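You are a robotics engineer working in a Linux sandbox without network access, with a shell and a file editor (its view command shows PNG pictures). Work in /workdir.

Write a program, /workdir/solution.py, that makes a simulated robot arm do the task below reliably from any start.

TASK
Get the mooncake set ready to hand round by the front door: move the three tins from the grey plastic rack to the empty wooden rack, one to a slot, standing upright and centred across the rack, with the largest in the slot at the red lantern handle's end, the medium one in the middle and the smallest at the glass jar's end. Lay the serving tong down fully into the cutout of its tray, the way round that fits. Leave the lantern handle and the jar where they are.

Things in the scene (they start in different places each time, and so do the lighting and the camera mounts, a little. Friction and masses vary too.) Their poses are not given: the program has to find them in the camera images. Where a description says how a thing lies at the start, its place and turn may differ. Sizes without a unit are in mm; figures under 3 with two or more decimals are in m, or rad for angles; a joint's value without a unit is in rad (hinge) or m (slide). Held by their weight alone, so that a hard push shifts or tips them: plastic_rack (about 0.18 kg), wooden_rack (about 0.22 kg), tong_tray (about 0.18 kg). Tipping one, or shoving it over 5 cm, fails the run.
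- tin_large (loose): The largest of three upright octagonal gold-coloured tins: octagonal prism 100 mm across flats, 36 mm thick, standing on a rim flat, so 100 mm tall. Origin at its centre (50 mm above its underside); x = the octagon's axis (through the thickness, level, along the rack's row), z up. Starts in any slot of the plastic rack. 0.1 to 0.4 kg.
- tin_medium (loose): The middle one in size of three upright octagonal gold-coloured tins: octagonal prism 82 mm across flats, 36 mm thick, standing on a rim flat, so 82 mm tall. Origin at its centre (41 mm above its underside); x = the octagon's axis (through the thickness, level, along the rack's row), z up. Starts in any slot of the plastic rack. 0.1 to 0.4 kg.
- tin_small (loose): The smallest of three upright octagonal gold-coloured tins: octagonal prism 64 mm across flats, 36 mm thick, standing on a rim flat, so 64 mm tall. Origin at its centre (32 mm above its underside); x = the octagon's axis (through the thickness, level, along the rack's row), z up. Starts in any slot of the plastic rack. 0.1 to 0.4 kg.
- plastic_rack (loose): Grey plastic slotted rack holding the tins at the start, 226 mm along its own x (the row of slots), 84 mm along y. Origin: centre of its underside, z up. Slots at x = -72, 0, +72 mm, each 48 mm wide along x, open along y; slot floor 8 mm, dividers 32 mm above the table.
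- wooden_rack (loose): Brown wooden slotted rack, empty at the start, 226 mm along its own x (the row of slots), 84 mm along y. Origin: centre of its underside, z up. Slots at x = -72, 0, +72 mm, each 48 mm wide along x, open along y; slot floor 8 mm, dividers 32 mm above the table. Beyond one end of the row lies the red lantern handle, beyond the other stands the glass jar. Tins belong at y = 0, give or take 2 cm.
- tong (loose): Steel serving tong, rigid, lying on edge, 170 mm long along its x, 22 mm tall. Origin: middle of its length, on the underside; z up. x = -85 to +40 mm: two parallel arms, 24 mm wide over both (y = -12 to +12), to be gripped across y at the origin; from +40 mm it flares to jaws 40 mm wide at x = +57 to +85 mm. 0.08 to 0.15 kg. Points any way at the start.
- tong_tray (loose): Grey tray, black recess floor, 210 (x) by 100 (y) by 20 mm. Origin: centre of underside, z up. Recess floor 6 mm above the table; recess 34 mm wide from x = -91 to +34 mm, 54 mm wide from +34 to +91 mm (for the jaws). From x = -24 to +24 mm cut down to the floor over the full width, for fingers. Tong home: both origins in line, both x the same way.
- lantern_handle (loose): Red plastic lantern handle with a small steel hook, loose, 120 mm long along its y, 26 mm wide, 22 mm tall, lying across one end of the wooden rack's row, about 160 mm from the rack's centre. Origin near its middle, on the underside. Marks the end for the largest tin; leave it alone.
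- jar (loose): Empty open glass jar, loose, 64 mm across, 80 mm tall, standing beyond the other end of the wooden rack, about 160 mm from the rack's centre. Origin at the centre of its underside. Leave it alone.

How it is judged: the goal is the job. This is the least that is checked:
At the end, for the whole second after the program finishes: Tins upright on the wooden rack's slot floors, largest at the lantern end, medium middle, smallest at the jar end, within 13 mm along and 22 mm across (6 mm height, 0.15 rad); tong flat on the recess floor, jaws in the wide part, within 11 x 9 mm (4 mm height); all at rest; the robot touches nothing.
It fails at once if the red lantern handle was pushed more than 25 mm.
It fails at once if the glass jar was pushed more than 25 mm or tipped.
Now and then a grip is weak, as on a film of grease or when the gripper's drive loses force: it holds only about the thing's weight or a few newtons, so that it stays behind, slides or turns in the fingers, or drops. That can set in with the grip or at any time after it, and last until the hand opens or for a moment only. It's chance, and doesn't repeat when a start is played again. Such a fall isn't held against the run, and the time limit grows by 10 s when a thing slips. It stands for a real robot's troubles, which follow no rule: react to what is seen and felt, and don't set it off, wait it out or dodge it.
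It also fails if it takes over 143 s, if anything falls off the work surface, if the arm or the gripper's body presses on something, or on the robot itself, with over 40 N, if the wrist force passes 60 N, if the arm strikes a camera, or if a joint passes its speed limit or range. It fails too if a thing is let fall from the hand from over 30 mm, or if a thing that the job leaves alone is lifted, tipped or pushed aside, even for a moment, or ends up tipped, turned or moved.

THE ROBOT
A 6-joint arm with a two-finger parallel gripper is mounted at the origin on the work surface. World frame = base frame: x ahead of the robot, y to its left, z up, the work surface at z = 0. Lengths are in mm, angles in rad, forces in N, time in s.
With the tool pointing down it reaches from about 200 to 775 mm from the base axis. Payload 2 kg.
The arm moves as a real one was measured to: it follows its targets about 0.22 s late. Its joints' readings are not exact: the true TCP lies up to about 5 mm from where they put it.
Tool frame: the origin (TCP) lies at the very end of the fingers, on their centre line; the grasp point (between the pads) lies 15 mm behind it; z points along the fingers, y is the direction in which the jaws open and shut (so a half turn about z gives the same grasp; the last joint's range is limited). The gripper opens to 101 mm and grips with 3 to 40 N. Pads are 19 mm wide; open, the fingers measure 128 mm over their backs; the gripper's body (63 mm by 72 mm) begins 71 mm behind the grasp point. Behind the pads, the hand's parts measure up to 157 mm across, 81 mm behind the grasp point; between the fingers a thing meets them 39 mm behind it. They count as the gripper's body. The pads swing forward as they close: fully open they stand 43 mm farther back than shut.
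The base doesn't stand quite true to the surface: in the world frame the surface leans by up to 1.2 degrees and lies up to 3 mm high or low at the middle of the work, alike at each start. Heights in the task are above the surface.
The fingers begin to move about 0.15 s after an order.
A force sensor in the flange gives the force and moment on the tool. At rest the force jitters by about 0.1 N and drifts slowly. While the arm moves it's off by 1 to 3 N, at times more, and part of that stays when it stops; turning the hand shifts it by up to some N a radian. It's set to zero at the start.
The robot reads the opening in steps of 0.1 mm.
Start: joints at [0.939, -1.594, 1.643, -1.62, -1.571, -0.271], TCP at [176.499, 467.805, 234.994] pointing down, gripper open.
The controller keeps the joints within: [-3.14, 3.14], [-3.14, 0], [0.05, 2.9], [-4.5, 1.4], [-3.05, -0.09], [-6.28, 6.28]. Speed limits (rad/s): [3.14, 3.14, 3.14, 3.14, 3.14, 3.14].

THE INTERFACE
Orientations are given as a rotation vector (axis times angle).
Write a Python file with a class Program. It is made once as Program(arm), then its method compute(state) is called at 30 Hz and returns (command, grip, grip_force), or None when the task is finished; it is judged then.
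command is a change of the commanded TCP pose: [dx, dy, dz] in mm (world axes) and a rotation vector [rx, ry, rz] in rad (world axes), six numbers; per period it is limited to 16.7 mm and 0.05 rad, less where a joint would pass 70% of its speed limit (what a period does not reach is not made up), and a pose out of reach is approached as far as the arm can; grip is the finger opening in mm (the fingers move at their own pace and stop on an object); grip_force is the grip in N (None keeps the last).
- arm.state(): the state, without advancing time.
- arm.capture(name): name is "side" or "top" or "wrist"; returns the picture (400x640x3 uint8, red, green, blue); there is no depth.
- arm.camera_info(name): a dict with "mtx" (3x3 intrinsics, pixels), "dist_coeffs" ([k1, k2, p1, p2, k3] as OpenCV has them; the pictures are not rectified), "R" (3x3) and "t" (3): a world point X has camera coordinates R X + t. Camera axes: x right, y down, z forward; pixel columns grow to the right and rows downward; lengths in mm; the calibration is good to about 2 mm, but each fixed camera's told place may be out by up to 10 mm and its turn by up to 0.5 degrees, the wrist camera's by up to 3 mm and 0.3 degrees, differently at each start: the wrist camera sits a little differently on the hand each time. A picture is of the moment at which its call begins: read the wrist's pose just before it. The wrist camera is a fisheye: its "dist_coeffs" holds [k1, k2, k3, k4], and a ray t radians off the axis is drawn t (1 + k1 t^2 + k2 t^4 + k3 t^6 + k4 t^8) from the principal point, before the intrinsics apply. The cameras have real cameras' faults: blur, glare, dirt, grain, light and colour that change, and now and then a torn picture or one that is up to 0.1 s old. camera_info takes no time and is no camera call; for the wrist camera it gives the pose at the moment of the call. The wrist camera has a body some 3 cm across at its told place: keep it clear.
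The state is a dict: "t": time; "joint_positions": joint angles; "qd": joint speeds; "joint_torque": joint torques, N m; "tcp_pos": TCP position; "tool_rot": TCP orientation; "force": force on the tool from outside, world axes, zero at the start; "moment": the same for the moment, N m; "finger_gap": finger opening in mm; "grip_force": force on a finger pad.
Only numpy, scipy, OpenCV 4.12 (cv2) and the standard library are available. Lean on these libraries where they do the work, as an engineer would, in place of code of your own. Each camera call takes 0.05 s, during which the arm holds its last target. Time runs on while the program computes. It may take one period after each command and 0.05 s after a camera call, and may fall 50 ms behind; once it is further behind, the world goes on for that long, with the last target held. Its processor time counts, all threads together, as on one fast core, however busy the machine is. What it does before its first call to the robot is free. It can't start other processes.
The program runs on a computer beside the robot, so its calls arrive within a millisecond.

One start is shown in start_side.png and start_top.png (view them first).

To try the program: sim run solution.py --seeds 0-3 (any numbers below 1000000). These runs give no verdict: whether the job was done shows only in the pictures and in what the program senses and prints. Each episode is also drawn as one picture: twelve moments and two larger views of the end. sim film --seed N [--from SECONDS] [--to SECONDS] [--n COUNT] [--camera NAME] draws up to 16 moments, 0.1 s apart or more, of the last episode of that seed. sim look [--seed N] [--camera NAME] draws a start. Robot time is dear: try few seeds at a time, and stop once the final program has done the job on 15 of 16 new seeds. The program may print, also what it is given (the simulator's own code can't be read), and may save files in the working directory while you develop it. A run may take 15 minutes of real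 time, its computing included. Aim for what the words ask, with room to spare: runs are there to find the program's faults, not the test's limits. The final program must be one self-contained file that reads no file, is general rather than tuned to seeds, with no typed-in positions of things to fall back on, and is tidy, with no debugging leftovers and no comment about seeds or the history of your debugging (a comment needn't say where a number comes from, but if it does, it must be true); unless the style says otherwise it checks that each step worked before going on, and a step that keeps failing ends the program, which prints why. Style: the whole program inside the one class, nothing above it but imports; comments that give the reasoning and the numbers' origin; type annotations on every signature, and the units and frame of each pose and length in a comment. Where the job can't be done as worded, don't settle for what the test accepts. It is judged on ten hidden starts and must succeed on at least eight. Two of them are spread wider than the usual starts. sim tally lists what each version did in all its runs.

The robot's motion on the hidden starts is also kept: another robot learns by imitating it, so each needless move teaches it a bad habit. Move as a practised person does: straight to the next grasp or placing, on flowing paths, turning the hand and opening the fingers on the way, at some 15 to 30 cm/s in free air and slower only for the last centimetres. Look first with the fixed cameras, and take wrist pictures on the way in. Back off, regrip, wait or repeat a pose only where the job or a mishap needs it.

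```bash
cd /workdir; ls -la; sim --help; nproc; python3 -c "import sys;print(sys.version)"
```

View /workdir/start_side.png

View /workdir/start_top.png

```text
total 648
drwxr-xr-x  3 agent agent   4096 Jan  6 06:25 .
drwxr-xr-x 23 root  root    4096 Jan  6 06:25 ..
drwxr-xr-x  2 agent agent   4096 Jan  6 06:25 pics
-rw-r--r--  1 agent agent 375746 Jan  1  1970 start_side.png
-rw-r--r--  1 agent agent 274427 Jan  1  1970 start_top.png
usage: sim [-h] {run,look,film,tally} ...

positional arguments:
  {run,look,film,tally}

options:
  -h, --help            show this help message and exit
4
3.13.15 (main, Aug  5 2026, 12:25:43) [GCC 15.3.0]
```

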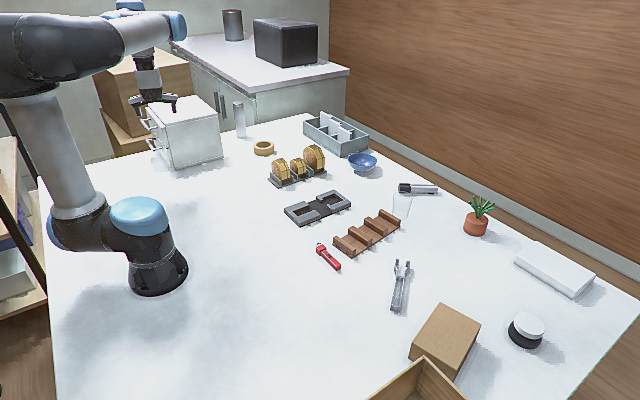

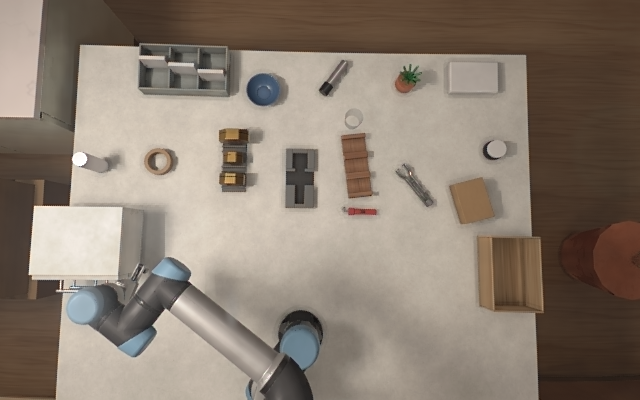

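```bash
cd /workdir; for c in run look film tally; do sim $c --help; done; ls pics; sim look --seed 1; sim tally; python3 -c "import cv2,scipy,numpy;print(cv2.__version__,scipy.__version__,numpy.__version__)"; pip list 2>/dev/null
```

```text
usage: sim run [-h] [--seeds SEEDS] [--film] program

positional arguments:
  program

options:
  -h, --help     show this help message and exit
  --seeds SEEDS
  --film
usage: sim look [-h] [--seed SEED] [--camera CAMERA]

options:
  -h, --help       show this help message and exit
  --seed SEED
  --camera CAMERA
usage: sim film [-h] [--seed SEED] [--from START] [--to STOP] [--n N]
                [--camera CAMERA]

options:
  -h, --help       show this help message and exit
  --seed SEED
  --from START
  --to STOP
  --n N
  --camera CAMERA
usage: sim tally [-h] [program]

positional arguments:
  program

options:
  -h, --help  show this help message and exit
picture: /workdir/pics/look_1.png
no runs yet
4.12.0 1.16.1 2.3.5
```

```bash
cd /workdir; for s in 1 2 3 4 5 6 7 8 9 10 11 12; do sim look --seed $s --camera top; done; sim look --seed 1 --camera wrist; ls -la pics; python3 -c "
import cv2,glob
for f in glob.glob('pics/*'): print(f,cv2.imread(f).shape)"
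```

```text
picture: /workdir/pics/look_2.png
picture: /workdir/pics/look_3.png
picture: /workdir/pics/look_4.png
picture: /workdir/pics/look_5.png
picture: /workdir/pics/look_6.png
picture: /workdir/pics/look_7.png
picture: /workdir/pics/look_8.png
picture: /workdir/pics/look_9.png
picture: /workdir/pics/look_10.png
picture: /workdir/pics/look_11.png
picture: /workdir/pics/look_12.png
picture: /workdir/pics/look_13.png
picture: /workdir/pics/look_14.png
total 4620
drwxr-xr-x 2 agent agent   4096 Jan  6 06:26 .
drwxr-xr-x 3 agent agent   4096 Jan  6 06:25 ..
-rw-r--r-- 1 agent agent 389200 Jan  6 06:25 look_1.png
-rw-r--r-- 1 agent agent 493937 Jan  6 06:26 look_10.png
-rw-r--r-- 1 agent agent 330782 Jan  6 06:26 look_11.png
-rw-r--r-- 1 agent agent 260439 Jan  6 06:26 look_12.png
-rw-r--r-- 1 agent agent 328507 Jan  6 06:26 look_13.png
-rw-r--r-- 1 agent agent 303061 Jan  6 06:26 look_14.png
-rw-r--r-- 1 agent agent 276542 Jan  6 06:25 look_2.png
-rw-r--r-- 1 agent agent 428968 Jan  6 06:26 look_3.png
-rw-r--r-- 1 agent agent 324509 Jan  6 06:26 look_4.png
-rw-r--r-- 1 agent agent 273450 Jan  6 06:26 look_5.png
-rw-r--r-- 1 agent agent 275191 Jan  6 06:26 look_6.png
-rw-r--r-- 1 agent agent 450074 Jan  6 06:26 look_7.png
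-rw-r--r-- 1 agent agent 279808 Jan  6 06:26 look_8.png
-rw-r--r-- 1 agent agent 281609 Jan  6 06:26 look_9.png
pics/look_12.png (400, 640, 3)
pics/look_5.png (400, 640, 3)
pics/look_10.png (400, 640, 3)
pics/look_8.png (400, 640, 3)
pics/look_9.png (400, 640, 3)
pics/look_4.png (400, 640, 3)
pics/look_3.png (400, 640, 3)
pics/look_6.png (400, 640, 3)
pics/look_7.png (400, 640, 3)
pics/look_14.png (400, 640, 3)
pics/look_13.png (400, 640, 3)
pics/look_11.png (400, 640, 3)
pics/look_1.png (400, 640, 3)
pics/look_2.png (400, 640, 3)
```

```bash
cd /workdir; python3 -c "
import cv2,numpy as np
I=[cv2.imread(f'pics/look_{i}.png') for i in range(2,14)]
cv2.imwrite('m.png',np.vstack([np.hstack(I[i*3:i*3+3]) for i in range(4)]))"
```

View /workdir/m.png

View /workdir/pics/look_14.png

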